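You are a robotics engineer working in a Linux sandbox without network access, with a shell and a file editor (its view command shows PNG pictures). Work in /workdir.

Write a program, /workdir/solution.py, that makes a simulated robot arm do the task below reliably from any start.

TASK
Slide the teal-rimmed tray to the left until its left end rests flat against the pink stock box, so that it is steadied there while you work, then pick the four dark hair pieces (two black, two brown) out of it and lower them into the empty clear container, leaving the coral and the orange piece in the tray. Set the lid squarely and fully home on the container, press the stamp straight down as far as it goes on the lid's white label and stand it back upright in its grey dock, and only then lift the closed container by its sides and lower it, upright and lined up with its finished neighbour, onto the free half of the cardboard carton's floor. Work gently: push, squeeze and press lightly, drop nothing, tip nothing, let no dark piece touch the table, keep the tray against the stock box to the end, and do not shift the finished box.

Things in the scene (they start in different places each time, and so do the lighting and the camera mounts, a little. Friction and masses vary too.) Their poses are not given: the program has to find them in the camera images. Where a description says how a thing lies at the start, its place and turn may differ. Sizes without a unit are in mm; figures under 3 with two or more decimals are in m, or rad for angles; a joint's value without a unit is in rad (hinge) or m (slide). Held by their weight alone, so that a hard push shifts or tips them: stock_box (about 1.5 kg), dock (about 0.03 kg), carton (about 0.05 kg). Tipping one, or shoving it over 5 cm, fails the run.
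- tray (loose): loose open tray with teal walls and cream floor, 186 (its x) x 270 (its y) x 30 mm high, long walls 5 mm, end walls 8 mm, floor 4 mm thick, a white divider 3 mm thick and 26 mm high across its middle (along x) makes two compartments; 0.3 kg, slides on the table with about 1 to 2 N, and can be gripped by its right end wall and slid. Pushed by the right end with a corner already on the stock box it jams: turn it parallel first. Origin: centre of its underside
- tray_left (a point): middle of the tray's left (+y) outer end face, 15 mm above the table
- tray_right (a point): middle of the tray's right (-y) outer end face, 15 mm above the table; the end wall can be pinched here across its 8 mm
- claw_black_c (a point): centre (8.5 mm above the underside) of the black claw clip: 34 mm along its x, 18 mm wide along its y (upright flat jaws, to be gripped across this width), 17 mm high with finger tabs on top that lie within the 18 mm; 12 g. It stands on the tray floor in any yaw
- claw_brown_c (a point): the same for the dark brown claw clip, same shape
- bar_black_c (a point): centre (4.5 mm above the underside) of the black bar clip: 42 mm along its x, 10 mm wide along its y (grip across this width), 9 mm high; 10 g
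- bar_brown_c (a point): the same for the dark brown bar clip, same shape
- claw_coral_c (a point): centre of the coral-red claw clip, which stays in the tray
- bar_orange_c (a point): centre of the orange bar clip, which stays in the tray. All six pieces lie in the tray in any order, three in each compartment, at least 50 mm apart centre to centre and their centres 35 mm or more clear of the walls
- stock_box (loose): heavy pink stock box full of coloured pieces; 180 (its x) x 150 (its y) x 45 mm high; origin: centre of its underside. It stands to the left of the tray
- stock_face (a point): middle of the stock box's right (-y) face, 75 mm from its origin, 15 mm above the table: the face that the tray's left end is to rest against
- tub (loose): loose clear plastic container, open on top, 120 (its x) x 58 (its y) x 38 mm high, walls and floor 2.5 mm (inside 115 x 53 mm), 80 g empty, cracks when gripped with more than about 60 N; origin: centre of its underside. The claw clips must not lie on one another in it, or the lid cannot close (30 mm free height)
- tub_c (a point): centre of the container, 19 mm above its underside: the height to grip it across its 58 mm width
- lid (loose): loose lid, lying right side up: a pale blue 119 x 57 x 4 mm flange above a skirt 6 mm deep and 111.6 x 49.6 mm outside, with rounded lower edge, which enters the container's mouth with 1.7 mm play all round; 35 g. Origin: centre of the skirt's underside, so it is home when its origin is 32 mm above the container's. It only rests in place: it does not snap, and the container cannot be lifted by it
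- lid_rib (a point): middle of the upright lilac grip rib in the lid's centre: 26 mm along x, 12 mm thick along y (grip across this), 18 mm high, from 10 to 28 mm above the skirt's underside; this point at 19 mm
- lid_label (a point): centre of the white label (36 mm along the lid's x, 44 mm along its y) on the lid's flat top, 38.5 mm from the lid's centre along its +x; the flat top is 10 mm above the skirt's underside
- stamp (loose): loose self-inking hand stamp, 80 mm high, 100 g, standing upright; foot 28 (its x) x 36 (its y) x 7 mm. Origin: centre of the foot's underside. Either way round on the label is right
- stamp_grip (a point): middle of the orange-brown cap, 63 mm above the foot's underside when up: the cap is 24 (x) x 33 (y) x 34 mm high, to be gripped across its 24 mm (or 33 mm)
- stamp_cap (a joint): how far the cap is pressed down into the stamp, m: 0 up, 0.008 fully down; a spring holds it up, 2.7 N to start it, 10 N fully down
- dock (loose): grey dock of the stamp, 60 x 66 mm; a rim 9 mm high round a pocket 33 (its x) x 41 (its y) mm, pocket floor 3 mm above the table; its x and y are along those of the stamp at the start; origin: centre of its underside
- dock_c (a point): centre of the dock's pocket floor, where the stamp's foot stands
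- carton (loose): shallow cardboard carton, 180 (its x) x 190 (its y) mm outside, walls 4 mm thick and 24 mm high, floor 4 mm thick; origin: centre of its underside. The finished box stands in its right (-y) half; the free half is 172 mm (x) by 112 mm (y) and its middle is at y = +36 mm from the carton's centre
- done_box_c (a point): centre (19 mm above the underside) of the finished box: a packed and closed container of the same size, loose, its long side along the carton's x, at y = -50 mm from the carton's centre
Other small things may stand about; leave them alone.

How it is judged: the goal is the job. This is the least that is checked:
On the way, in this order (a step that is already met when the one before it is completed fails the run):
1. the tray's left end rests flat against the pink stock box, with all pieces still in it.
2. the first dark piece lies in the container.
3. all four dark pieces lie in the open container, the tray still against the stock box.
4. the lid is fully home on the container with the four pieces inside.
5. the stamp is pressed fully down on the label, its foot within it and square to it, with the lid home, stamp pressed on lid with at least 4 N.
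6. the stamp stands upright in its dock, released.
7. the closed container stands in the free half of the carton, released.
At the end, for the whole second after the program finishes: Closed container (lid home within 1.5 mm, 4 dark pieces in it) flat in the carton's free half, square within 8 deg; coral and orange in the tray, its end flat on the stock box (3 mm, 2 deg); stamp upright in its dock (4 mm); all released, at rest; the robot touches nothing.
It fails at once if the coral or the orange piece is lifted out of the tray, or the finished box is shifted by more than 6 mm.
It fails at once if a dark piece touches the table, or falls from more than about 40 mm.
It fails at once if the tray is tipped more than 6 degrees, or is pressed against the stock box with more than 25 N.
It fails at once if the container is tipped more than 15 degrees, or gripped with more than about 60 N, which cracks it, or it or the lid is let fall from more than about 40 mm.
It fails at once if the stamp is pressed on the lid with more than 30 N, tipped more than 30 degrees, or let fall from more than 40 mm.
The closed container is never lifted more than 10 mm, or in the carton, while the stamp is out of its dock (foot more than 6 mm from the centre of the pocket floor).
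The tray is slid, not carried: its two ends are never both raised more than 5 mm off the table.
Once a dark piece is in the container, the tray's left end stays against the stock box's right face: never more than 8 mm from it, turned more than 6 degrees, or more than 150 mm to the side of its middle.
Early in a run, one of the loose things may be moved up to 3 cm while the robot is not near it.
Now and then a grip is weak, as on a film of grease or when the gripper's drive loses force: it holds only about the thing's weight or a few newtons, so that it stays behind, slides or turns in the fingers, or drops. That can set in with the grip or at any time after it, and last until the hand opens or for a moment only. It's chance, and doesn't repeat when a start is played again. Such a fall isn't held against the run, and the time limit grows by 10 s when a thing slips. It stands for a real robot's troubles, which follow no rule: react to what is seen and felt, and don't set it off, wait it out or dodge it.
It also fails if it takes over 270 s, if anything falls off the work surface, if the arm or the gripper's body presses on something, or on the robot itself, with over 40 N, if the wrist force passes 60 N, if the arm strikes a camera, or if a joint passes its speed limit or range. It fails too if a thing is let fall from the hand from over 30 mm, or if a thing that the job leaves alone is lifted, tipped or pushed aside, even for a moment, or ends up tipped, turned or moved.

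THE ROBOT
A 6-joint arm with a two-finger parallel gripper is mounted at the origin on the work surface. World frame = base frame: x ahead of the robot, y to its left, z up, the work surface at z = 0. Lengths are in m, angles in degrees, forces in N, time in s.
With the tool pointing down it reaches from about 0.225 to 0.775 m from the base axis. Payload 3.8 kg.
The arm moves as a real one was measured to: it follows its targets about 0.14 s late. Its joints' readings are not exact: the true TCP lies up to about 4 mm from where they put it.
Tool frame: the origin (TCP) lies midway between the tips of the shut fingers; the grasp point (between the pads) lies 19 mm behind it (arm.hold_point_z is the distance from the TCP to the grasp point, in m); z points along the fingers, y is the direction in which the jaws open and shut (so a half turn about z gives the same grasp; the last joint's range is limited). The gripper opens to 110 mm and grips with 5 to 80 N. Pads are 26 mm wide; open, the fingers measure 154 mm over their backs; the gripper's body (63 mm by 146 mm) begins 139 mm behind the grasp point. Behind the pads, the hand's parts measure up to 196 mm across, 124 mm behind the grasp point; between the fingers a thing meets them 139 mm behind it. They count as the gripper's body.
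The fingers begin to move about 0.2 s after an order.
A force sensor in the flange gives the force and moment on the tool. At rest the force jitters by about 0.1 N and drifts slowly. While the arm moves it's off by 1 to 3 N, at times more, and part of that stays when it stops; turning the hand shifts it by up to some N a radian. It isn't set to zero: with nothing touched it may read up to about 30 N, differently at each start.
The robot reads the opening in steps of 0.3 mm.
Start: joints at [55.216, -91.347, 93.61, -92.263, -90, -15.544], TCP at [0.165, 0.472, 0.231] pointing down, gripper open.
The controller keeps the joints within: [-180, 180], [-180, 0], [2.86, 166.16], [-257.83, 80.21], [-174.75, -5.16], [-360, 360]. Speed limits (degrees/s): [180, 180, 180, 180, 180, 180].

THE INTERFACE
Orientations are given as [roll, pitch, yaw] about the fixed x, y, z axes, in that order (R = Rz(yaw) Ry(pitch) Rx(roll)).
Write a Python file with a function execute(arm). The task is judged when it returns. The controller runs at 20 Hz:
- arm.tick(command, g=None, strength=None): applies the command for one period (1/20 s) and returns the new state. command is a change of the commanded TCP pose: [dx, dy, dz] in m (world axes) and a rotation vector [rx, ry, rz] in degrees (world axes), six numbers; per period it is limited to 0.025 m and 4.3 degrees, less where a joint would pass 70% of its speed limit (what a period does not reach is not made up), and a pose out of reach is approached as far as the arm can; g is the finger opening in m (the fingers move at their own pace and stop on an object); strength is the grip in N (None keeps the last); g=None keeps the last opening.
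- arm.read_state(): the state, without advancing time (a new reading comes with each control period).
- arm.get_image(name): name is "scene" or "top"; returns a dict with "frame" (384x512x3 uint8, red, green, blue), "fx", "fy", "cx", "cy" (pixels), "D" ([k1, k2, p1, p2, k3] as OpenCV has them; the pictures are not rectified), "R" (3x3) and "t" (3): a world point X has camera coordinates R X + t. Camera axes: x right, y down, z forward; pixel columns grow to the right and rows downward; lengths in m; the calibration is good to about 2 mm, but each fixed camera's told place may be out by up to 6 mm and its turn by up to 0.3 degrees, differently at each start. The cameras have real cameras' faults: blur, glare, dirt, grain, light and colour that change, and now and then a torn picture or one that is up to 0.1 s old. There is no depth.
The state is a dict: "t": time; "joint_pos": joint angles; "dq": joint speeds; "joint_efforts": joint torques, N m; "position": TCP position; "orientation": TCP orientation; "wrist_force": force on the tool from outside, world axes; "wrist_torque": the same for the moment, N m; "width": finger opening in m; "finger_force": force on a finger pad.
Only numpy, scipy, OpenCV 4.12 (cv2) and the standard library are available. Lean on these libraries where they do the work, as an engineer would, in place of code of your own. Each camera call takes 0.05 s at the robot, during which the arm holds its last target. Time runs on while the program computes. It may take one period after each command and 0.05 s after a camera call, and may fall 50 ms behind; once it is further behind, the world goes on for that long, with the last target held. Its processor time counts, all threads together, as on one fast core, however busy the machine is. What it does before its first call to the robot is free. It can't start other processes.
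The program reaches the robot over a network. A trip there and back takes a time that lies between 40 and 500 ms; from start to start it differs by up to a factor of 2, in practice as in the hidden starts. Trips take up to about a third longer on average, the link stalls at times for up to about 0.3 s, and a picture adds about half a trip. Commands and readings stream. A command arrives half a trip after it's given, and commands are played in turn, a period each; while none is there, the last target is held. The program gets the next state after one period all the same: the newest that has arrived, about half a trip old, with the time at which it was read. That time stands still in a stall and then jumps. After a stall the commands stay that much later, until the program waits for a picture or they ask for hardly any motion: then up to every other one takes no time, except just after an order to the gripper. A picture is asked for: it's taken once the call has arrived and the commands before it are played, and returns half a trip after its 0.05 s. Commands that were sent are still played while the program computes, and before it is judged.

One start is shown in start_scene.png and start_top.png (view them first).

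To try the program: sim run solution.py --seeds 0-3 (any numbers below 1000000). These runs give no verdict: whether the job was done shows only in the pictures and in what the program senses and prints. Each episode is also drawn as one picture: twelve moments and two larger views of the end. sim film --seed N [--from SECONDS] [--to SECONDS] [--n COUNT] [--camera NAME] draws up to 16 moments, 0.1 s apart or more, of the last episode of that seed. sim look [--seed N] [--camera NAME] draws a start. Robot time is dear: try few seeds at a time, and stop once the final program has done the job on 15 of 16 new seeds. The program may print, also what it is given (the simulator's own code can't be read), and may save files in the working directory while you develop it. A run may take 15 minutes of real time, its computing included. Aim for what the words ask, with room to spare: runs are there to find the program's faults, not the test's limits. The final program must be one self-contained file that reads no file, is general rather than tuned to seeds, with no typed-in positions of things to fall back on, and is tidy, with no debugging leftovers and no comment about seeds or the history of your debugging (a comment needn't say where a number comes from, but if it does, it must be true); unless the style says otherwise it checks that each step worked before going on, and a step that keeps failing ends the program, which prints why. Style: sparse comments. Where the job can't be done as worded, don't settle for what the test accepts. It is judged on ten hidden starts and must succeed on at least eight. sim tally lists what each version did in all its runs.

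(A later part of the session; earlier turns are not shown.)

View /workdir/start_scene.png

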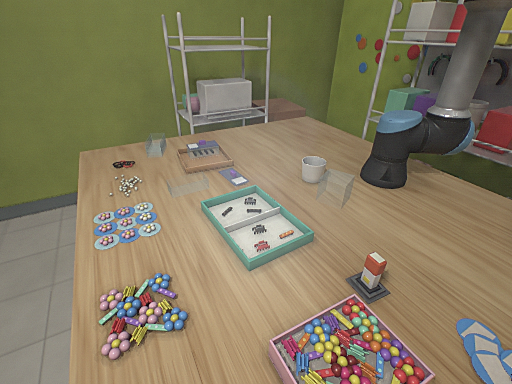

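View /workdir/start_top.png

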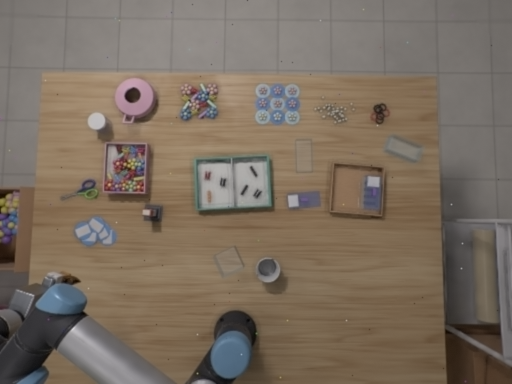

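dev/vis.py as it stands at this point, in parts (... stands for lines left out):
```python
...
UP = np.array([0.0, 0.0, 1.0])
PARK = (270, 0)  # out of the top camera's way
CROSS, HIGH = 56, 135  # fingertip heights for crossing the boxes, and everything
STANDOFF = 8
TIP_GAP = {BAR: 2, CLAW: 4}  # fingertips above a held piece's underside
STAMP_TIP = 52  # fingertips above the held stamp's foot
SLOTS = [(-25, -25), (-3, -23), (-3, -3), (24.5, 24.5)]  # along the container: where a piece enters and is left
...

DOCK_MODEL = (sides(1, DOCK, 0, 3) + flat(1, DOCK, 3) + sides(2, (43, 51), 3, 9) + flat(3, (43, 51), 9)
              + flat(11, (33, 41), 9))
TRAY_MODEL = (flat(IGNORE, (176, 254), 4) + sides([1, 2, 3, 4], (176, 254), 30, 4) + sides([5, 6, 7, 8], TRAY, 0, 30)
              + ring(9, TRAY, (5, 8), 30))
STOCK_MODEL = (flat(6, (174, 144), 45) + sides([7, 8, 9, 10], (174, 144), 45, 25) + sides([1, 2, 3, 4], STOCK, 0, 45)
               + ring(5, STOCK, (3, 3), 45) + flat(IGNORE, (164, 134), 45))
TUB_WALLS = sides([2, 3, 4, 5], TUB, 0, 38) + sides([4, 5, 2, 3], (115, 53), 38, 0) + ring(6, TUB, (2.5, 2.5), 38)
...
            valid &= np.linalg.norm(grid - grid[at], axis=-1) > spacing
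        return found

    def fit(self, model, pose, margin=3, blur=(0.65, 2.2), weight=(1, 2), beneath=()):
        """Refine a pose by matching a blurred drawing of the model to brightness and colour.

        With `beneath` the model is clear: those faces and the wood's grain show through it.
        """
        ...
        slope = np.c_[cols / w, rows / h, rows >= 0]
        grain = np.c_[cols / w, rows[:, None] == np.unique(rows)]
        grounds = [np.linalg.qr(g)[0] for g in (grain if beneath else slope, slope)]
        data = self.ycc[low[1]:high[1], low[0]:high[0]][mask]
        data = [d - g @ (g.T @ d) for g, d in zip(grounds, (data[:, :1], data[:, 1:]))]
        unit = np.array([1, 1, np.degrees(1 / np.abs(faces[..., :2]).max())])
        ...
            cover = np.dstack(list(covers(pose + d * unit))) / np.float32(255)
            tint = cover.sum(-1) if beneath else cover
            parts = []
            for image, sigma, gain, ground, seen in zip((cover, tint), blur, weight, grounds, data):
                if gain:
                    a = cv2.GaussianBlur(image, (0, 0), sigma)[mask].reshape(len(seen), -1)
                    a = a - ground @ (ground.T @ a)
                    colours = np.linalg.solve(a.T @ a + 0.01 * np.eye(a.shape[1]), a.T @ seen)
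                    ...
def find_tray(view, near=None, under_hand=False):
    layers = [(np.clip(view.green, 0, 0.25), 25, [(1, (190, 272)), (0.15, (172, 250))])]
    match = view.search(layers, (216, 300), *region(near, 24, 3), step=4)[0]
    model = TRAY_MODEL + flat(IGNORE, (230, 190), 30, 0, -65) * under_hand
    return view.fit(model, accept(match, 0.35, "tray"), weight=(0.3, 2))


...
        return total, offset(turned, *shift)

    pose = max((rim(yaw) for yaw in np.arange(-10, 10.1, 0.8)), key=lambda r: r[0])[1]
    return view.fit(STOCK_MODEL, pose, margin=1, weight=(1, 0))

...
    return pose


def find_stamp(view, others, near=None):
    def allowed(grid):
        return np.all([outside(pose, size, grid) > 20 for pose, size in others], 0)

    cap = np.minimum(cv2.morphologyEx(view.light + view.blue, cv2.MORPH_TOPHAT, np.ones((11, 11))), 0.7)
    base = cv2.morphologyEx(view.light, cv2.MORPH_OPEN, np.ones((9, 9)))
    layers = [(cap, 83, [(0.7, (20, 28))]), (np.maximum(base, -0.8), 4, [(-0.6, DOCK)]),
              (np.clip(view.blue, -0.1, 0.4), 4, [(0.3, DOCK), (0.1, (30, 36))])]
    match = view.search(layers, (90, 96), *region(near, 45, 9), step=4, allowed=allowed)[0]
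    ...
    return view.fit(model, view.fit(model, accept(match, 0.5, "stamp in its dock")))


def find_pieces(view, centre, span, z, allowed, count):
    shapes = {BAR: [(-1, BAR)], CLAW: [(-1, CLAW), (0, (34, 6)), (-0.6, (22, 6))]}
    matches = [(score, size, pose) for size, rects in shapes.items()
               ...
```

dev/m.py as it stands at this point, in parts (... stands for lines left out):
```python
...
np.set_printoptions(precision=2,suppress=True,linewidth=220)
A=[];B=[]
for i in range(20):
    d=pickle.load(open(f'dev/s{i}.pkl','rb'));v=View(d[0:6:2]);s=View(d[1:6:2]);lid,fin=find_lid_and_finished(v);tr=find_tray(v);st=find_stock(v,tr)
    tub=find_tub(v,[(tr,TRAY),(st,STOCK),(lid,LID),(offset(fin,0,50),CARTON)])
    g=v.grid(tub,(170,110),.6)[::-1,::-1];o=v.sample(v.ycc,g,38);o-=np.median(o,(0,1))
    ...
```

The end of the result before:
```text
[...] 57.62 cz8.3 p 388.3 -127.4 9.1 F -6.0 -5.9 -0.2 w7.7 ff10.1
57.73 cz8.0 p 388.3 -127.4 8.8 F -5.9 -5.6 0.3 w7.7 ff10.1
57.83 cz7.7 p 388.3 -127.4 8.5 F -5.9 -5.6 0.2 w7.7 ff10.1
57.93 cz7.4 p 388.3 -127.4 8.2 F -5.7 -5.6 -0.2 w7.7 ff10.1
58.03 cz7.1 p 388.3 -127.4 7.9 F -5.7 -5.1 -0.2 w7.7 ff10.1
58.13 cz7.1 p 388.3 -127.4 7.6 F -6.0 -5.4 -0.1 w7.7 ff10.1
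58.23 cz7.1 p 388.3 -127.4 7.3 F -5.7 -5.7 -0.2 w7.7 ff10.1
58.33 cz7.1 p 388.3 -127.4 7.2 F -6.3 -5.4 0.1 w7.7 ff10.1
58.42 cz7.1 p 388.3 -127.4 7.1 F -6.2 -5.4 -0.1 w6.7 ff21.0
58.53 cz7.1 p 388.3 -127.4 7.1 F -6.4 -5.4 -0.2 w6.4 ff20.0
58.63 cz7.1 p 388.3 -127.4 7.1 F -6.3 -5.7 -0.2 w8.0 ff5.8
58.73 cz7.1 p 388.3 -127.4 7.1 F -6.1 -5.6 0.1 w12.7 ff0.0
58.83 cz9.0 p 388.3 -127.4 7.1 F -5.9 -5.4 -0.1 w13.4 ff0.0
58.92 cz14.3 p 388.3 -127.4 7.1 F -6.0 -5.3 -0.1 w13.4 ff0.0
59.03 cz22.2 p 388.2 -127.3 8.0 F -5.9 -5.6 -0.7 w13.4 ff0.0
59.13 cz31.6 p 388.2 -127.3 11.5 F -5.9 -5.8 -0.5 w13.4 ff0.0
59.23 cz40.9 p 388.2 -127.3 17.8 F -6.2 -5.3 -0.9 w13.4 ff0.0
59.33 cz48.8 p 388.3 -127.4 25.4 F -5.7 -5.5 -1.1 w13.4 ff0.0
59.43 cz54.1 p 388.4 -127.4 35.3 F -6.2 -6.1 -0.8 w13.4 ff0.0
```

```bash
cd /workdir; python3 - <<'E'
s=open('dev/vis.py').read()
def rep(a,b):
    global s
    assert a in s,a
    s=s.replace(a,b)
def between(a,b,new):
    global s
    i=s.index(a);j=s.index(b,i);s=s[:i]+new+s[j:]
between("TRAY_MODEL =","STOCK_MODEL",'''TRAY_MODEL = (flat(2, (176, 254), 4) + sides(1, (176, 254), 30, 4) + sides(1, TRAY, 0, 30) + ring(1, TRAY, (5, 8), 30)
              + flat(IGNORE, (146, 220), 4) + flat(3, (186, 8), 38, 0, 139) + flat(IGNORE, (220, 30), 30, 0, 156))
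''')
rep("weight=(1, 2), beneath=()):","weight=(1, 2), beneath=(), image=None):")
rep("to brightness and colour.\n","to brightness and colour, or to `image`.\n")
rep("data = self.ycc[low[1]:high[1], low[0]:high[0]][mask]","data = (self.ycc if image is None else image[..., None])[low[1]:high[1], low[0]:high[0]][mask]")
rep("for image, sigma, gain, ground, seen in","for drawn, sigma, gain, ground, seen in");rep("cv2.GaussianBlur(image, (0, 0), sigma)[mask]","cv2.GaussianBlur(drawn, (0, 0), sigma)[mask]")
rep('''    return view.fit(model, accept(match, 0.35, "tray"), weight=(0.3, 2))''','''    pose = accept(match, 0.3, "tray")
    teal = 100 * cv2.GaussianBlur(view.green, (0, 0), 1)
    for _ in range(2):
        pose = view.fit(model, pose, margin=4, blur=(2.2, 0), weight=(1, 0), image=teal)
    return pose''')
rep("flat(IGNORE, (230, 190), 30, 0, -65)","flat(IGNORE, (230, 180), 30, 0, -75)")
rep("def find_pieces(",'''def find_standing_stamp(view, near, z, span):
    layers = [(whiteness(view), z + 80, [(0.7, (20, 28))])]
    match = view.search(layers, (40, 48), near, span, np.arange(0, 180, 10), 2)[0]
    return view.fit(stamp_model(z), accept(match, 0.7, "stamp standing upright"), margin=1)


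def find_label(view, near, z):
    return view.search([(whiteness(view), z, [(0.7, (36, 44))])], (60, 76), near, 45, [near[2]], 2)[0][0]


def find_pieces(''')
rep("def find_stamp(",'''def whiteness(view):
    return np.minimum(cv2.morphologyEx(view.light + view.blue, cv2.MORPH_TOPHAT, np.ones((11, 11))), 0.7)


def find_stamp(''')
rep("    cap = np.minimum(cv2.morphologyEx(view.light + view.blue, cv2.MORPH_TOPHAT, np.ones((11, 11))), 0.7)\n","")
rep("[(cap, 83,","[(whiteness(view), 83,")
rep("[(whiteness(view), z, [(0.7, (36, 44))])], (60, 76)","[(view.light + 0.5 * view.blue, z, [(0.7, (36, 44))])], (60, 76)")
rep("TIP_GAP = {BAR: 2, CLAW: 4}","TIP_GAP = {BAR: 1.5, CLAW: 3.5}")
open('dev/vis.py','w').write(s)

s=open('dev/ctl.py').read()
rep("        self.held = None\n\n    @property","        self.held, self.strength, self.loosened = None, 0, False\n\n    @property")
between("        if self.held and self.width <","    def wait(",'''        if self.held is not None:
            was = self.loosened  #D
            self.loosened |= self.state["finger_force"] < 0.5 * self.strength or abs(self.width - self.held) > 0.8
            if self.loosened and not was: log("LOOSENED", self.held, self.width, self.state["finger_force"])  #D
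            if self.width < self.held - 5.5:
                self.held = None
                raise Slip("it slipped out of the fingers")

''')
rep("self.step(opening=opening, strength=20)","self.step(opening=opening)")
rep("def grip(self, width, strength, play=2.5):","def grip(self, width, strength):")
rep("if abs(self.width - width) > play:","if not max(width - 5, 0.5) < self.width < width + 1.5:")
rep("self.held = min(width, self.width)","self.held, self.strength, self.loosened = self.width, strength, False")
rep("""            if self.state["finger_force"] > 0.4 * strength:""","""            if self.state["finger_force"] > 0.6 * strength:""")
rep('''    def picture(self):
        view = View([self.arm.get_image("top") for''','''    def lift(self, z):
        """Raise what is held, first by a little to see that the grip holds."""
        self.rise(self.target[2] + 4)
        self.settle()
        if self.loosened:
            raise Failure("the grip gave way on lifting")
        self.rise(z, 120)
        self.settle()

    def picture(self, camera="top"):
        view = View([self.arm.get_image(camera) for''')
rep('''        self.packed = []
        self.stamped = False
''','''        self.lid_spot = self.stamp_at = self.lost = None
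        self.packed = 0
        self.jumbled = self.stamped = False
''')
between("    def let_go","    def look",'''    def let_go(self):
        """Set down whatever is still held, and get clear."""
        hand = self.hand
        if hand.held is not None:
            with suppress(Slip):
                hand.feel_down(self.fix.table(hand.pose) + 1, 5, 2)
            hand.release(hand.width + 8)
        hand.rise(CROSS + 15, 120)

''')
between("    def slide_tray","    def pinch_tub",'''    def slide_tray(self):
        hand, fix = self.hand, self.fix
        hand.spread(36)
        for _ in range(3):
            aimed = self.tray
            wall = fix.to_robot(offset(aimed, 0, WALL_Y))
            hand.travel(wall, 50, max(50, hand.target[2]))
            self.tray = find_tray(hand.picture(), aimed, True)
            log("hover", self.tray - aimed)  #D
            if apart(offset(aimed, 0, WALL_Y), offset(self.tray, 0, WALL_Y)) < 5:
                break
        hand.lower(fix.table(wall) + 18, 30)
        hand.grip(8, 30)
        try:
            touched = self.push_tray()
        finally:
            hand.release(20)
        felt = hand.pose
        self.see_tray(self.look(), self.tray)
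        if not self.tray_is_home(4 if touched else 2, 1.2):
            raise Failure("the tray is not flat against the stock box")
        fix.note_place(offset(self.tray, 0, WALL_Y), felt, felt[2] + 90, 1.2)
        log("fix", fix.at(felt)[0])  #D

    def push_tray(self):
        hand = self.hand
        hand.rise(hand.target[2] + 0.3)
        expected = self.tray
        for moves_left in range(3, -1, -1):
            view = hand.picture()
            VIEWS.append((hand.state["t"], view))  #D
            self.see_tray(view, expected, True)
            if self.tray_is_home(STANDOFF + 4, 0.7) or not moves_left:
                break
            with suppress(Failure):
                self.stamp = find_stamp(view, self.others(), self.stamp)
            path = plan_slide(self.tray, self.stock, [(self.stamp, DOCK), (self.tub, TUB), (self.lid, LID)])
            start, first, expected = hand.target, offset(self.tray, 0, WALL_Y), path(1)
            hand.follow(lambda s: start + np.insert(offset(path(s), 0, WALL_Y) - first, 2, 0),
                        0.8 + apart(self.tray, expected) / 55 + abs(expected[2] - self.tray[2]) / 10, limit=10)
            hand.wait(5)
        if not self.tray_is_home(STANDOFF + 8, 1.5):
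            raise Failure("the tray does not follow the hand")
        inward = np.r_[rot(self.stock[2])[:, 1], 0]
        hand.glide(hand.target + np.r_[inward * max(tray_gap(self.tray, self.stock) - 5, 0), 0], 10, limit=6)
        touched = hand.probe(inward, 9, 3, 1.8); log("tray touched", touched, hand.target); return touched  #D
        return hand.probe(inward, 9, 3, 1.8)

''')
rep("        for grip, width, opening in ((offset(pose, -58.75, 0, 90), 2.5, 32), (pose, 58, 78)):\n            hand.spread(opening)\n            hand.travel(grip, z + 47, max(z + 47, hand.target[2]))\n            hand.lower(z + 29, 40)\n            hand.grip(width, 8, 1.8)",
"        end = offset(pose, 58.75 if pose[0] < WORKSPACE[0] else -58.75, 0, 90)\n        for grip, width, opening in ((end, 2.5, 32), (pose, 58, 78)):\n            hand.spread(opening)\n            hand.travel(grip, z + 47, max(z + 47, hand.target[2]))\n            hand.lower(z + 28, 40)\n            hand.grip(width, 6)")
rep("        self.pinch_tub(fix.to_robot(self.tub))\n","        self.pinch_tub(fix.to_robot(self.tub))\n        hand.spread(20)\n        hand.travel(offset(self.tub_at, yaw=90), 47)\n        self.touch(2.5)\n        hand.rise(47)\n")
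between("    def dark_pieces","TRACE, VIEWS =",'''    def dark_pieces(self, view):
        pieces = pieces_in_tray(view, self.tray, 7 - max(self.packed, 1))
        log("pieces", [(p.size[1], round(p.score, 2), round(float(p.redness), 2)) for p in pieces])  #D
        return [p for p in pieces if p.redness < 0.09 and p.score > 0.72]

    def pack_pieces(self):
        hand, before = self.hand, self.view
        self.keep_tray_home(before if apart(hand.pose, PARK) < 1 else self.look())
        view = self.view
        if self.lost:
            self.retrieve_piece(before)
            view = self.look()
        while self.packed < 4:
            pieces = self.dark_pieces(view)
            if len(pieces) < 4 - self.packed and view is not self.view:
                pieces = self.dark_pieces(self.look())
            if not pieces:
                raise Failure("cannot see the next dark piece")
            piece = min(pieces[:4 - self.packed], key=lambda p: p.size[1])
            self.move_piece(piece, piece.pose)
            view = hand.picture() if self.packed < 4 and apart(hand.pose, self.tub_at) < 40 else self.look()
        left = len(self.dark_pieces(view))
        if left:
            self.packed, self.jumbled = 4 - left, True
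            raise Failure("a dark piece is still in the tray")

    def keep_tray_home(self, view):
        self.see_tray(view, self.tray)
        if not self.tray_is_home(4.5, 1.7):
            self.slide_tray()

    def retrieve_piece(self, before):
        """Find a piece that fell from the fingers: it is what has become dark since the last look."""
        (piece, where), view = self.lost, self.view
        self.lost = None
        if len(self.dark_pieces(view)) >= 4 - self.packed:
            return
        darker = cv2.blur(before.light - view.light, (3, 3))

        def allowed(grid):
            return (view.sample(darker, grid, 10) > 0.25) & (outside(self.tub, TUB, grid) > 0)

        found = [p for p in find_pieces(view, where, 140, 2, allowed, 2) if p.redness < 0.09]
        log("retrieve", where, found)  #D
        if found:
            self.move_piece(found[0]._replace(size=piece.size), piece.pose)
        elif outside(self.tub, TUB, where) < 60:
            self.packed, self.jumbled = self.packed + 1, True
        else:
            raise Failure("cannot find the piece that fell")

    def plan_grip(self, piece):
        """(grip pose, width, opening): across the middle, unless a wall of the tray is in the way."""
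        compartment = offset(self.tray, 0, np.copysign(64.2, local(self.tray, piece.pose)[1]))
        length, width = piece.size
        grips = [(piece.pose, width, width + 12), (piece.pose, width, width + 7)]
        grips += [(offset(piece.pose, x), width, width + 7) for x in (6, -6, 12, -12, 17, -17)]
        grips += [(offset(piece.pose, 0, y, 90), length, length + 8) for y in (0, 6, -6, 11, -11)]
        if outside(self.tray, TRAY, piece.pose) > 0:
            return grips[0]
        return max(grips, key=lambda g: min(-outside(compartment, (176, 125.5), corners((26, g[2] + 31), g[0])).max(), 1))

    def move_piece(self, piece, free_spot):
        hand, fix = self.hand, self.fix
        grip, width, opening = self.plan_grip(piece)
        pose = fix.to_robot(grip)
        hand.spread(opening)
        hand.travel(pose, 42, max(CROSS, hand.target[2]))
        if outside(self.tray, TRAY, grip) > 0:
            hand.feel_down(fix.table(pose) - 2, 6)
            floor = hand.target[2]
        else:
            if fix.at(pose)[1] > 0.4:
                self.touch(4)
            floor = fix.table(pose) + 4
        hand.lower(floor + TIP_GAP[piece.size])
        hand.grip(width, 8)
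        try:
            hand.lift(CROSS)
            if grip is piece.pose:
                self.place_piece(piece.size)
            else:
                hand.travel(np.r_[(pose + free_spot - piece.pose)[:2], pose[2]], 40, CROSS)
                self.let_go()
        except Slip:
            self.lost = piece._replace(pose=free_spot), fix.to_camera(np.r_[hand.position[:2], 0])
            raise

    def place_piece(self, size):
        """Pieces lie across the container; the second bar nudges the first along to make room."""
        hand = self.hand
        rest = self.fix.table(self.tub_at) + 2.5 + TIP_GAP[size]
        slots = [SLOTS[self.packed]] + [(x, x) for x in (24.5, -24.5, 0)] * self.jumbled
        for entry, slot in slots:
            hand.travel(offset(self.tub_at, entry, 0, 90), CROSS, speed=300)
            hand.lower(rest + 24, 100)
            if not (hand.loosened or self.jumbled):
                hand.lower(rest + 8)
            landed = hand.feel_down(rest + 1.2, 7)
            if slot != entry and not self.jumbled:
                hand.rise(hand.target[2] + landed)
                hand.glide(np.r_[offset(self.tub_at, slot)[:2], hand.target[2:]], 30, limit=8)
                hand.settle()
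            if not landed:
                hand.feel_down(rest - 1.2)
            log("set down", landed, hand.target[2] - rest)  #D
            if hand.target[2] - rest < (19 if size == BAR else 11):
                break
        hand.release(size[1] + 3.5)
        self.packed += 1
        hand.rise(CROSS, 100)

    def close_lid(self):
        hand, fix = self.hand, self.fix
        view = self.view if apart(hand.pose, PARK) < 1 else self.look()
        if self.lid_spot is None:
            self.lid = find_lid(view, self.lid)
            self.lid_spot = fix.to_robot(self.lid)
        else:
            self.recover_lid(view)
        log("lid", self.lid)  #D
        pose = fix.to_robot(self.lid)
        hand.spread(42)
        hand.travel(offset(pose, yaw=90), 45, HIGH)
        self.touch(10)
        hand.lower(fix.table(pose) + 13)
        hand.grip(26, 6)
        hand.release(36)
        hand.rise(fix.table(pose) + 42)
        hand.spread(26)
        turn = wrap(self.tub_at[2] - pose[2])
        hand.glide(np.r_[hand.target[:3], hand.facing(pose[2], then=turn)])
        hand.settle()
        hand.lower(fix.table(pose) + 11.5)
        hand.grip(12, 15)
        home = fix.table(self.tub_at) + 43.5
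        hand.lift(home + 22)
        hand.travel(np.r_[self.tub_at[:2], hand.pose[2] + turn], home + 22, period=360)
        for x, y in NUDGES:
            hand.glide(np.r_[offset(self.tub_at, x, y)[:2], hand.target[2:]])
            if not hand.feel_down(home + 8, 8):
                hand.feel_down(home - 3, 4, 2)
            log("lid down", x, y, hand.target[2] - home)  #D
            if hand.target[2] < home + 1.5 or hand.loosened or hand.target[2] > home + 7.5:
                break
            hand.rise(home + 8.5)
        else:
            hand.travel(self.lid_spot, home + 22)
            raise Failure("the lid does not enter the container")
        self.lid_at = np.r_[hand.pose[:2], self.tub_at[2]]
        hand.release(24)
        hand.rise(hand.target[2] + 0.5)
        hand.feel_down(home - 5, 3, 2.5)
        proud = hand.target[2] - home + 1.5
        log("lid proud", proud)  #D
        hand.rise(CROSS + 15)
        if abs(proud) > 1.1:
            raise Failure(f"the lid stands {proud:.1f} mm proud")
        self.lid = find_lid(self.look(), fix.to_camera(self.lid_at), 32)
        log("lid seen", local(self.lid_at, fix.to_robot(self.lid)), wrap(self.lid[2] - self.lid_at[2]))  #D
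        if apart(fix.to_robot(self.lid), self.lid_at) > 6 or abs(wrap(self.lid[2] - self.lid_at[2])) > 4:
            raise Failure("the lid is not square on the container")
        for angle in (0, 90):
            fix.note_place(self.lid, self.lid_at, angle, 0.7)

    def find_stray_lid(self, view, z):
        return find_lid(view, self.tub, z, 380, lambda grid: outside(self.finished, TUB, grid) > 15)

    def recover_lid(self, view):
        """Get the lid lying flat and clear of the container again."""
        hand, fix = self.hand, self.fix
        self.lid = self.find_stray_lid(view, 0)
        if clearance(self.lid, LID, self.tub, TUB) < 0 or outside(self.tub, TUB, self.lid) < 25:
            z = 35 if outside(self.tub, TUB, self.lid) < 5 else 18
            pose = fix.to_robot(find_lid(view, self.lid, z))
            hand.spread(32)
            hand.travel(pose, z + 40, HIGH)
            hand.feel_down(10, 6)
            hand.rise(hand.target[2] + 2)
            hand.grip(12, 15)
            hand.lift(CROSS + 20)
            hand.travel(self.lid_spot, 40, CROSS + 20)
            self.let_go()
        elif apart(fix.to_robot(self.lid), self.lid_spot) < 15:
            return
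        self.pinch_tub(self.tub_at)
        self.lid = self.find_stray_lid(self.look(), 0)

    def stamp_label(self):
        hand = self.hand
        view = self.view if apart(hand.pose, PARK) < 1 else self.look()
        try:
            self.take_stamp(*self.locate_stamp(view))
            if not self.stamped:
                self.press_stamp()
            self.dock_stamp()
        finally:
            if apart(hand.pose, PARK) > 1:
                self.stamp_at = np.r_[hand.position[:2], 0]
        self.stamp = find_stamp(self.look(), self.others(), self.stamp)
        log("stamp", self.stamp, find_standing_stamp(self.view, self.stamp, 3, 20) - self.stamp, SCORES)  #D
        if apart(find_standing_stamp(self.view, self.stamp, 3, 20), self.stamp) > 5:
            raise Failure("the stamp is not upright in its dock")

    def locate_stamp(self, view):
        """The stamp's pose for the robot, and the height of what it stands on."""
        fix = self.fix
        if self.stamp_at is None or apart(self.stamp_at, self.dock_at) < 15:
            self.stamp = find_stamp(view, self.others(), self.stamp)
            log("stamp", self.stamp)  #D
            self.dock_at = fix.to_robot(self.stamp)
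            return self.dock_at, 3
        near = fix.to_camera(self.stamp_at)
        z = 42 if outside(self.lid, LID, near) < 0 else 4 if outside(self.tray, TRAY, near) < 0 else 0
        return fix.to_robot(find_standing_stamp(view, near, z, 20 if z == 42 else 60)), z

    def take_stamp(self, pose, z):
        """Pinching the cap the other way first centres it on the hand."""
        hand = self.hand
        z += self.fix.table(pose)
        hand.spread(52)
        hand.travel(pose, z + 88, HIGH)
        hand.lower(z + 56)
        hand.grip(33, 8)
        hand.release(46)
        hand.travel(offset(pose, yaw=90), z + 86)
        hand.lower(z + STAMP_TIP)
        hand.grip(24, 25)

    def press_stamp(self):
        hand = self.hand
        label = offset(self.lid_at, LABEL_X, 0, 90)
        top = self.fix.table(label) + 42 + STAMP_TIP
        if apart(hand.pose, label) > 1:
            hand.lift(top + 32)
            hand.travel(label, top + 32)
        for _ in range(3):
            base = hand.force()
            if hand.feel_down(top - 7, 14, 2, base):
                log("stamp contact", hand.target[2] - top)  #D
                hand.feel_down(hand.target[2] - 6, 5, 8, base)
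            for _ in range(3):
                if not hand.feel_down(top - 14, 2, 14.5, base):
                    break
                pressed = (hand.force(8) - base)[2]
                log("stamp press", hand.target[2] - top, pressed)  #D
                if pressed > 13:
                    self.stamped = True
                    break
            hand.rise(top - 1, 30)
            if self.stamped and not hand.loosened:
                return
            hand.release(40)
            hand.grip(24, 25)
            if self.stamped:
                return
        raise Failure("the stamp cannot be pressed fully down")

    def dock_stamp(self):
        hand = self.hand
        over = self.fix.table(self.lid_at) + 74 + STAMP_TIP
        rest = self.fix.table(self.dock_at) + 3 + STAMP_TIP
        hand.lift(over)
        hand.travel(offset(self.dock_at, yaw=90), rest + 34, over)
        for x, y in NUDGES:
            hand.glide(np.r_[offset(self.dock_at, x, y)[:2], hand.target[2:]])
            hand.feel_down(rest - 12, 14, 2.2, hand.force(3))
            log("dock", x, y, hand.target[2] - rest)  #D
            if hand.loosened or not 2.5 < hand.target[2] - rest < 8:
                break
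            hand.rise(rest + 10)
        else:
            hand.glide(np.r_[self.dock_at[:2], hand.target[2:]])
            hand.feel_down(rest - 12, 14, 2.2, hand.force(3))
        seated = hand.target[2] - rest < 2.5
        hand.rise(hand.target[2] + 0.5)
        hand.release(44)
        if not seated:
            raise Failure("the stamp came to rest too high to be sure that it is in the pocket")

    def stow_container(self):
        hand, fix = self.hand, self.fix
        view = self.view if apart(hand.pose, PARK) < 1 else self.look()
        self.finished = find_finished(view, self.finished)
        self.lid = self.find_stray_lid(view, 32)
        if not self.is_stowed():
            goal = fix.to_robot(offset(self.finished, 0, BESIDE))
            self.carry_container(goal)
            self.lid = find_lid(self.look(), fix.to_camera(goal), 36, 30)
            log("final", local(self.finished, self.lid), wrap(self.lid[2] - self.finished[2]), find_finished(self.view, self.finished) - self.finished)  #D
            if not self.is_stowed():
                raise Failure("the container is not lined up in the carton")
        self.keep_tray_home(self.view)

    def is_stowed(self):
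        x, y = local(self.finished, self.lid)
        return abs(x) < 10 and abs(y - BESIDE) < 12 and abs(wrap(self.lid[2] - self.finished[2], 180)) < 4

    def carry_container(self, goal):
        hand, fix = self.hand, self.fix
        pose = fix.to_robot(self.lid)
        beyond = outside(offset(self.finished, 0, 50), CARTON, corners(TUB, self.lid))
        floor = 0 if beyond.min() > 0 else 4 if beyond.max() < -12 else 16
        hand.spread(70)
        hand.travel(pose, 66 + floor, HIGH)
        hand.lower(fix.table(pose) + floor + 9)
        hand.grip(58, 18)
        label = find_label(hand.picture("scene"), offset(pose, LABEL_X), floor + 42)
        hand.lift(hand.target[2] + 12)
        log("label", label - offset(pose, LABEL_X), find_label(hand.picture("scene"), label, floor + 54) - label)  #D
        if not self.doubted and (hand.loosened or apart(find_label(hand.picture("scene"), label, floor + 54), label) > 11):
            self.doubted = True
            raise Failure("the container did not rise with the hand")
        hand.travel(goal, 54, speed=250)
        rest = fix.table(goal) + 13
        if not hand.loosened:
            hand.lower(rest + 26)
        if not hand.feel_down(rest + 3.5, 8, 2.5):
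            hand.feel_down(rest - 8, 3, 2.5)
        log("stowed", hand.target[2] - rest)  #D
        hand.release(66)
        hand.rise(72, 100)


''')
rep("self.jumbled = self.stamped = False","self.jumbled = self.stamped = self.doubted = False")
open('dev/ctl.py','w').write(s)
s=open('dev/vis.py').read()
rep("STANDOFF = 8\n","STANDOFF = 10  # gap at which the tray's slide turns into a creep\nBESIDE = 90  # from the finished box to the container's place in the carton\n")
open('dev/vis.py','w').write(s)
E
sh dev/mk.sh; cat > dev/m.py <<'E'
import sys,pickle;sys.path.insert(0,'dev')
from dbg import *
np.set_printoptions(precision=1,suppress=True,linewidth=220)
T,V=pickle.load(open('dev/r58010.pkl','rb'))
for t,d in V:
    d['frame']=d['frame'].astype('f4');v=View([d]*3);tr=find_tray(v);st=find_stock(v,tr);print(tr,find_tray(v,tr,True)-tr,st,round(tray_gap(tr,st),1))
for i in range(20):
    d=pickle.load(open(f'dev/s{i}.pkl','rb'));v=View(d[0:6:2]);tr=find_tray(v);print(i,tr,find_tray(v,tr,True)-tr)
E
OMP_NUM_THREADS=1 python3 dev/m.py;  sim run dev/dbg.py --seeds 0-1
```

```text
[640.8  76.9   2.7] [-0.1  0.1 -0.3] [494.3 339.8  -4.7] 41.1
[642.2  71.6   3.8] [-1.2  3.9 -1. ] [504.1 352.9  -4.8] 60.2
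[491.7 142.7  -5.5] [3.2 1.4 1.9] [504.3 353.8  -4.6] 1.5
[491.8 143.   -5.5] [3.2 1.5 2. ] [504.3 353.8  -4.6] 1.1
[491.8 143.1  -5.3] [3.3 1.3 1.7] [504.1 353.7  -4.6] 0.9
[491.8 143.2  -5.3] [3.  1.  1.6] [504.1 353.7  -4.6] 0.8
[491.7 143.   -5.5] [3.2 1.6 1.8] [504.3 353.9  -4.6] 1.2
[491.7 143.   -5.5] [2.7 1.7 1.5] [504.1 353.7  -4.6] 1.0
[491.7 143.1  -5.5] [3.  1.2 1.7] [504.3 353.8  -4.6] 1.0
[491.8 143.2  -5.5] [3.1 0.9 1.9] [504.3 353.8  -4.6] 1.0
[491.7 143.1  -5.5] [3.3 1.4 1.9] [504.3 353.9  -4.6] 1.1
0 [640.8  77.    2.7] [-0.   0.  -0.3]
1 [486.7  47.3  -1.2] [ 0.   0.9 -0.2]
2 [559.9 112.9  -5.3] [0.4 0.1 0.2]
3 [620.9 134.   -3.8] [ 0.3 -0.6 -0.1]
4 [616.6  21.4  -4.2] [1.2 0.5 0.8]
5 [631.6 119.6  -5.5] [-0.   0.2 -0.1]
6 [564.4  15.1   3.8] [0.  1.  0.1]
7 [567.9 104.9  -1.3] [0.5 0.6 0.2]
8 [462.2  10.9  -1.4] [ 0.1  0.6 -0.1]
9 [653.   95.5   4.8] [-0.3 -1.5 -0.1]
10 [551.8  98.7   3.7] [-0.9  0.9 -0.5]
11 [529.8 122.6  -4.3] [0.4 0.1 0.2]
12 [636.9 129.   -4.8] [ 0.6 -1.5  0.8]
13 [561.3  47.7  -6.1] [ 0.7 -0.   0.3]
14 [469.6  25.2   2.6] [0.  0.4 0.1]
15 [559.5  64.2   3.9] [ 0.1 -1.3  0.2]
16 [537.   38.7  -1.7] [-0.3 -0.3 -0.3]
17 [533.4 110.2   1.2] [0.3 0.3 0.1]
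18 [570.4 114.    0.9] [ 0.7 -0.1  0.3]
19 [546.4 120.4   0.5] [ 0.  -2.   0.4]
seed 0: ran (255.54 s, 5.51 s of it while the program computed)
  peaks (forces smoothed over 0.04 s; joint_speed as a share of its limit): {'wrist_N': 20.0, 'joint_speed': 0.64}
  printed:
    0.0 == survey
    0.6 seen [640.8  76.9   2.7] [494.3 339.8  -4.7] [ 609.5 -169.4  245.9] [ 440.  -479.2   -4.1] [ 412.1 -120.3   -2.7] [335.8 302.6   3.4] [0.7, 0.42, 0.93, 0.79, 0.87, 0.75]
    0.6 == slide_tray
    7.9 hover [-0.1 -1.3 -0. ]
    10.7 grip 8 30 5.7 30.0
    11.4 tray [640.5  75.    2.8] [-0.3 -0.7  0.1] [504.1 352.8  -4.9] gap 56.55
    17.4 tray [489.4 142.7  -4.7] [3.9 9.1 0.2] [504.3 353.4  -4.8] gap 1.16
    19.6 tray touched True [ 474.9    9.    18.3 -185. ]
    23.0 tray [485.3 143.4  -5.8] [-4.1  0.7 -1.1] [504.2 353.5  -5. ] gap 0.93
    23.0 fix [-0.3 -3.5  0. ]
    23.0 == square_tub
    23.0 tub [ 411.4 -120.4   -0.5]
    28.8 grip 2.5 6 1.68 6.0
    33.8 grip 58 6 56.95 6.0
    39.8 touch [ 411.1 -124.  -450.5] 0.34 expected 0.0 5.03
    42.7 tub [ 415.9 -121.5    3. ] [-4.8 -2.4 -3.5]
    42.7 failure
    square_tub: the container is not where it was left
    42.7 == square_tub
    42.7 tub [ 416.  -121.6    3.1]
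    47.0 grip 2.5 6 1.34 6.0
    51.5 grip 58 6 56.95 6.0
    56.7 touch [ 415.7 -125.1 -446.9] 0.38 expected 0.44 0.15
    59.8 tub [ 419.1 -122.4    6.9] [-3.4 -2.6 -3.8]
    59.8 failure
    square_tub: the container is not where it was left
    59.8 == square_tub
    59.8 tub [ 419.  -122.6    6.8]
    64.0 grip 2.5 6 1.34 6.0
    68.7 grip 58 6 56.95 6.0
    73.9 touch [ 418.7 -126.2 -443.2] 0.39 expected 0.46 0.11
    77.0 tub [ 422.3 -123.9    9.3] [-3.6 -2.3 -2.6]
    77.0 == pack_pieces
    77.0 tray [485.3 143.1  -6.1] [ 0.  -0.3 -0.2] [504.2 353.5  -5. ] gap 1.26
    77.0 pieces [(10, 0.97, 0.02), (18, 0.96, 0.02), (18, 0.95, 0.16), (18, 0.91, 0.03), (10, 0.88, 0.02), (10, 0.81, 0.22)]
    83.4 touch [ 480.4  174.7 -358.4] 0.7 expected 0.46 1.0
    84.5 grip 10 8 8.04 8.0
    85.5 LOOSENED 8.04 9.71 1.74
    92.1 set down True 1.9
    94.4 pieces [(18, 0.96, 0.03), (18, 0.95, 0.16), (18, 0.91, 0.03), (10, 0.88, 0.01), (10, 0.82, 0.21)]
    98.8 grip 10 8 10.05 0.35
    100.0 grip 10 8 8.04 8.0
    108.0 set down False -0.35
    109.9 pieces [(18, 0.96, 0.03), (18, 0.95, 0.16), (18, 0.91, 0.03), (10, 0.82, 0.21)]
    113.5 grip 18 8 15.75 8.0
    120.0 set down False 0.11
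    121.9 pieces [(18, 0.95, 0.16), (18, 0.91, 0.03), (10, 0.83, 0.21)]
    126.2 grip 18 8 15.75 8.0
    133.2 set down False 0.07
    137.2 pieces [(18, 0.95, 0.16), (10, 0.81, 0.21)]
    137.2 == close_lid
    137.2 lid [ 609.5 -169.3  246.1]
    142.6 touch [ 605.9 -171.9 -203.9] 1.03 expected 0.49 0.66
    143.8 grip 26 6 24.46 6.0
    148.4 grip 12 15 10.38 15.0
    157.2 lid down 0 0 -0.35
    159.0 lid proud -0.46
    161.9 lid seen [0.8 0.9] -0.32
    161.9 == stamp_label
    161.9 stamp [336.1 303.1   6. ]
    166.1 grip 33 8 32.5 8.0
    171.1 grip 24 25 22.45 24.99
    178.0 stamp contact -0.32
    182.1 stamp press -8.54 12.52
    183.2 stamp press -8.56 12.59
    184.3 stamp press -8.57 12.41
    185.9 grip 24 25 22.45 25.0
    186.4 stamp contact -1.32
    190.2 stamp press -9.49 12.03
    191.3 stamp press -9.46 11.93
    192.5 stamp press -9.49 12.39
    194.2 grip 24 25 22.45 25.0
    194.6 stamp contact -1.1
    198.3 stamp press -9.45 11.82
    199.5 stamp press -9.5 12.48
    200.6 stamp press -9.48 12.19
    202.3 grip 24 25 22.45 25.0
    202.3 failure
    stamp_label: the stamp cannot be pressed fully down
    203.1 == stamp_label
    209.9 grip 33 8 32.5 8.0
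    214.7 grip 24 25 22.45 25.0
    215.2 stamp contact -0.11
    219.0 stamp press -8.53 11.51
    220.1 stamp press -8.5 11.84
    221.3 stamp press -8.52 13.16
    228.7 dock 0 0 -0.34
    232.4 stamp [336.3 303.1   6.5] [0.2 0.4 0.4] {'tray': 0.63, 'stock box': 0.47, 'lid': 0.89, 'finished box': 0.79, 'container': 0.8, 'stamp in its dock': 0.78, 'stamp standing upright': 0.93}
    232.4 == stow_container
    238.2 grip 58 18 56.95 18.0
    240.5 label [ 0. -2.  0.] [2. 0. 0.]
    248.8 stowed 0.48
    253.6 final [ 0.2 92.7] -0.99 [ 0.  -0.1  0.3]
    253.6 tray [485.4 143.2  -5.9] [0.1 0.1 0.2] [504.2 353.5  -5. ] gap 1.12
    Done.
    253.6 id 58010
seed 1: stopped at 270.01 s: out of time (270.01 s, 4.76 s of it while the program computed)
  peaks (forces smoothed over 0.04 s; joint_speed as a share of its limit): {'wrist_N': 18.48, 'joint_speed': 0.63}
  printed:
    0.0 == survey
    0.5 seen [486.9  47.4  -1. ] [583.5 331.1   4.1] [ 572.8 -244.1  265.4] [ 404.8 -490.6   -5.2] [ 434.5 -239.8   -1.7] [440.2 256.9  11.9] [0.76, 0.5, 0.92, 0.82, 0.8, 0.78]
    0.5 == slide_tray
    7.5 hover [ 1.6  1.2 -0.6]
    10.3 grip 8 30 5.7 30.0
    10.9 tray [488.3  57.8  -1.8] [-0.2  9.1 -0.2] [573.9 313.1   3.9] gap 39.53
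    15.9 tray [602.4  95.7   5.1] [-1.6  1.1  1.1] [573.9 312.8   4. ] gap 8.5
    18.4 tray [618.6  95.8   5. ] [-0.4  0.4  1. ] [573.9 312.9   4. ] gap 9.73
    21.0 tray [607.9  94.1   4.2] [ 3.9 -0.4  0.2] [573.9 312.8   3.8] gap 10.56
    25.7 tray touched False [ 609.4  -33.9   18.3 -177.5]
    29.7 tray [603.4 106.1   3.3] [-4.5 12.1 -0.9] [574.  316.4   2.8] gap 1.49
    29.7 fix [ 0.4 -8.7  0. ]
    29.7 == square_tub
    29.7 tub [ 434.9 -239.7   -1.2]
    34.6 grip 2.5 6 1.68 6.0
    39.1 grip 58 6 56.95 6.0
    45.1 touch [ 435.3 -248.4 -271.2] 0.64 expected 0.0 5.07
    48.5 tub [ 433.1 -238.2   -0.5] [  2.2 -10.2  -0.7]
    48.5 == pack_pieces
    48.5 tray [603.4 106.1   3.3] [ 0. -0. -0.] [574.  316.5   2.9] gap 1.52
    48.5 pieces [(10, 0.96, 0.03), (18, 0.96, 0.18), (18, 0.95, 0.03), (18, 0.94, 0.03), (10, 0.93, 0.05), (10, 0.92, 0.24)]
    54.7 touch [ 604.6  137.5 -195.9] 1.17 expected 0.71 1.33
    55.7 grip 10 8 9.38 2.29
    56.9 grip 10 8 8.04 8.0
    64.4 set down False -0.24
    66.3 pieces [(18, 0.96, 0.19), (18, 0.95, 0.03), (18, 0.94, 0.03), (10, 0.93, 0.05), (10, 0.92, 0.24)]
    71.0 touch [ 664.6    2.6 -336.5] 1.06 expected 1.15 0.42
    72.7 grip 10 8 10.05 0.41
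    73.7 grip 10 8 8.04 8.0
    87.5 pieces [(18, 0.96, 0.18), (18, 0.95, 0.03), (18, 0.94, 0.03), (10, 0.94, 0.04), (10, 0.92, 0.24)]
    92.2 grip 10 8 8.04 8.0
    100.6 set down False -0.5
    102.5 pieces [(18, 0.96, 0.19), (18, 0.95, 0.03), (18, 0.94, 0.03), (10, 0.92, 0.24)]
    106.4 grip 18 8 15.75 8.0
    113.1 set down False -0.09
    114.9 pieces [(18, 0.96, 0.19), (18, 0.94, 0.03), (10, 0.92, 0.24)]
    119.6 grip 18 8 15.75 8.0
    127.2 set down False 0.11
    131.5 pieces [(18, 0.96, 0.19), (10, 0.92, 0.24)]
    131.5 == close_lid
    131.5 lid [ 572.6 -244.2  265.5]
    136.7 touch [ 574.7 -253.9 -184.5] 0.98 expected 0.82 0.31
    137.8 grip 26 6 24.46 6.0
    142.4 grip 12 15 10.38 15.0
    150.6 lid down 0 0 -0.48
    152.3 lid proud -0.56
    155.5 lid seen [-1.2  2.3] 0.94
    155.5 == stamp_label
    155.5 stamp [440.  257.1  13.2]
    159.9 grip 33 8 32.16 7.98
    164.6 grip 24 25 22.45 24.97
    171.6 stamp contact 0.22
    175.9 stamp press -8.33 11.76
    177.2 stamp press -8.32 12.15
    178.3 stamp press -8.32 11.7
    179.9 grip 24 25 22.45 25.0
    180.3 stamp contact -1.15
    184.1 stamp press -9.49 11.9
    185.3 stamp press -9.5 11.81
    186.5 stamp press -9.5 11.79
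    188.2 grip 24 25 22.45 25.0
    188.7 stamp contact -1.29
    192.5 stamp press -9.5 12.23
    193.7 stamp press -9.5 12.14
    194.9 stamp press -9.49 12.23
    196.6 grip 24 25 22.45 25.0
    196.6 failure
    stamp_label: the stamp cannot be pressed fully down
    197.4 == stamp_label
    204.6 grip 33 8 32.5 8.0
    209.4 grip 24 25 22.45 24.99
    213.7 stamp contact -0.56
    217.8 stamp press -8.54 12.07
    219.0 stamp press -8.54 12.09
    220.1 stamp press -8.54 11.89
    221.7 grip 24 25 22.45 24.99
    222.2 stamp contact -1.23
    226.0 stamp press -9.48 11.63
    227.3 stamp press -9.53 12.14
    228.5 stamp press -9.51 11.78
    230.3 grip 24 25 22.45 25.0
    230.8 stamp contact -1.15
    234.6 stamp press -9.53 11.47
    235.8 stamp press -9.53 11.59
    237.0 stamp press -9.52 11.48
    238.7 grip 24 25 22.45 25.0
    238.7 failure
    stamp_label: the stamp cannot be pressed fully down
    239.5 == stamp_label
    246.5 grip 33 8 32.5 8.0
    251.3 grip 24 25 22.45 24.99
    251.8 stamp contact -0.13
    255.7 stamp press -8.53 11.85
    256.9 stamp press -8.56 11.9
    258.2 stamp press -8.57 11.99
    259.8 grip 24 25 22.45 24.99
    260.3 stamp contact -1.29
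    264.1 stamp press -9.47 12.04
    265.3 stamp press -9.51 12.17
    266.5 stamp press -9.48 11.52
    268.2 grip 24 25 22.45 25.0
    268.7 stamp contact -1.3
    269.9 id 36934
seed 0 drawn, picture: /workdir/pics/film_24_0.png
seed 1 drawn, picture: /workdir/pics/film_24_1.png
2 run
```

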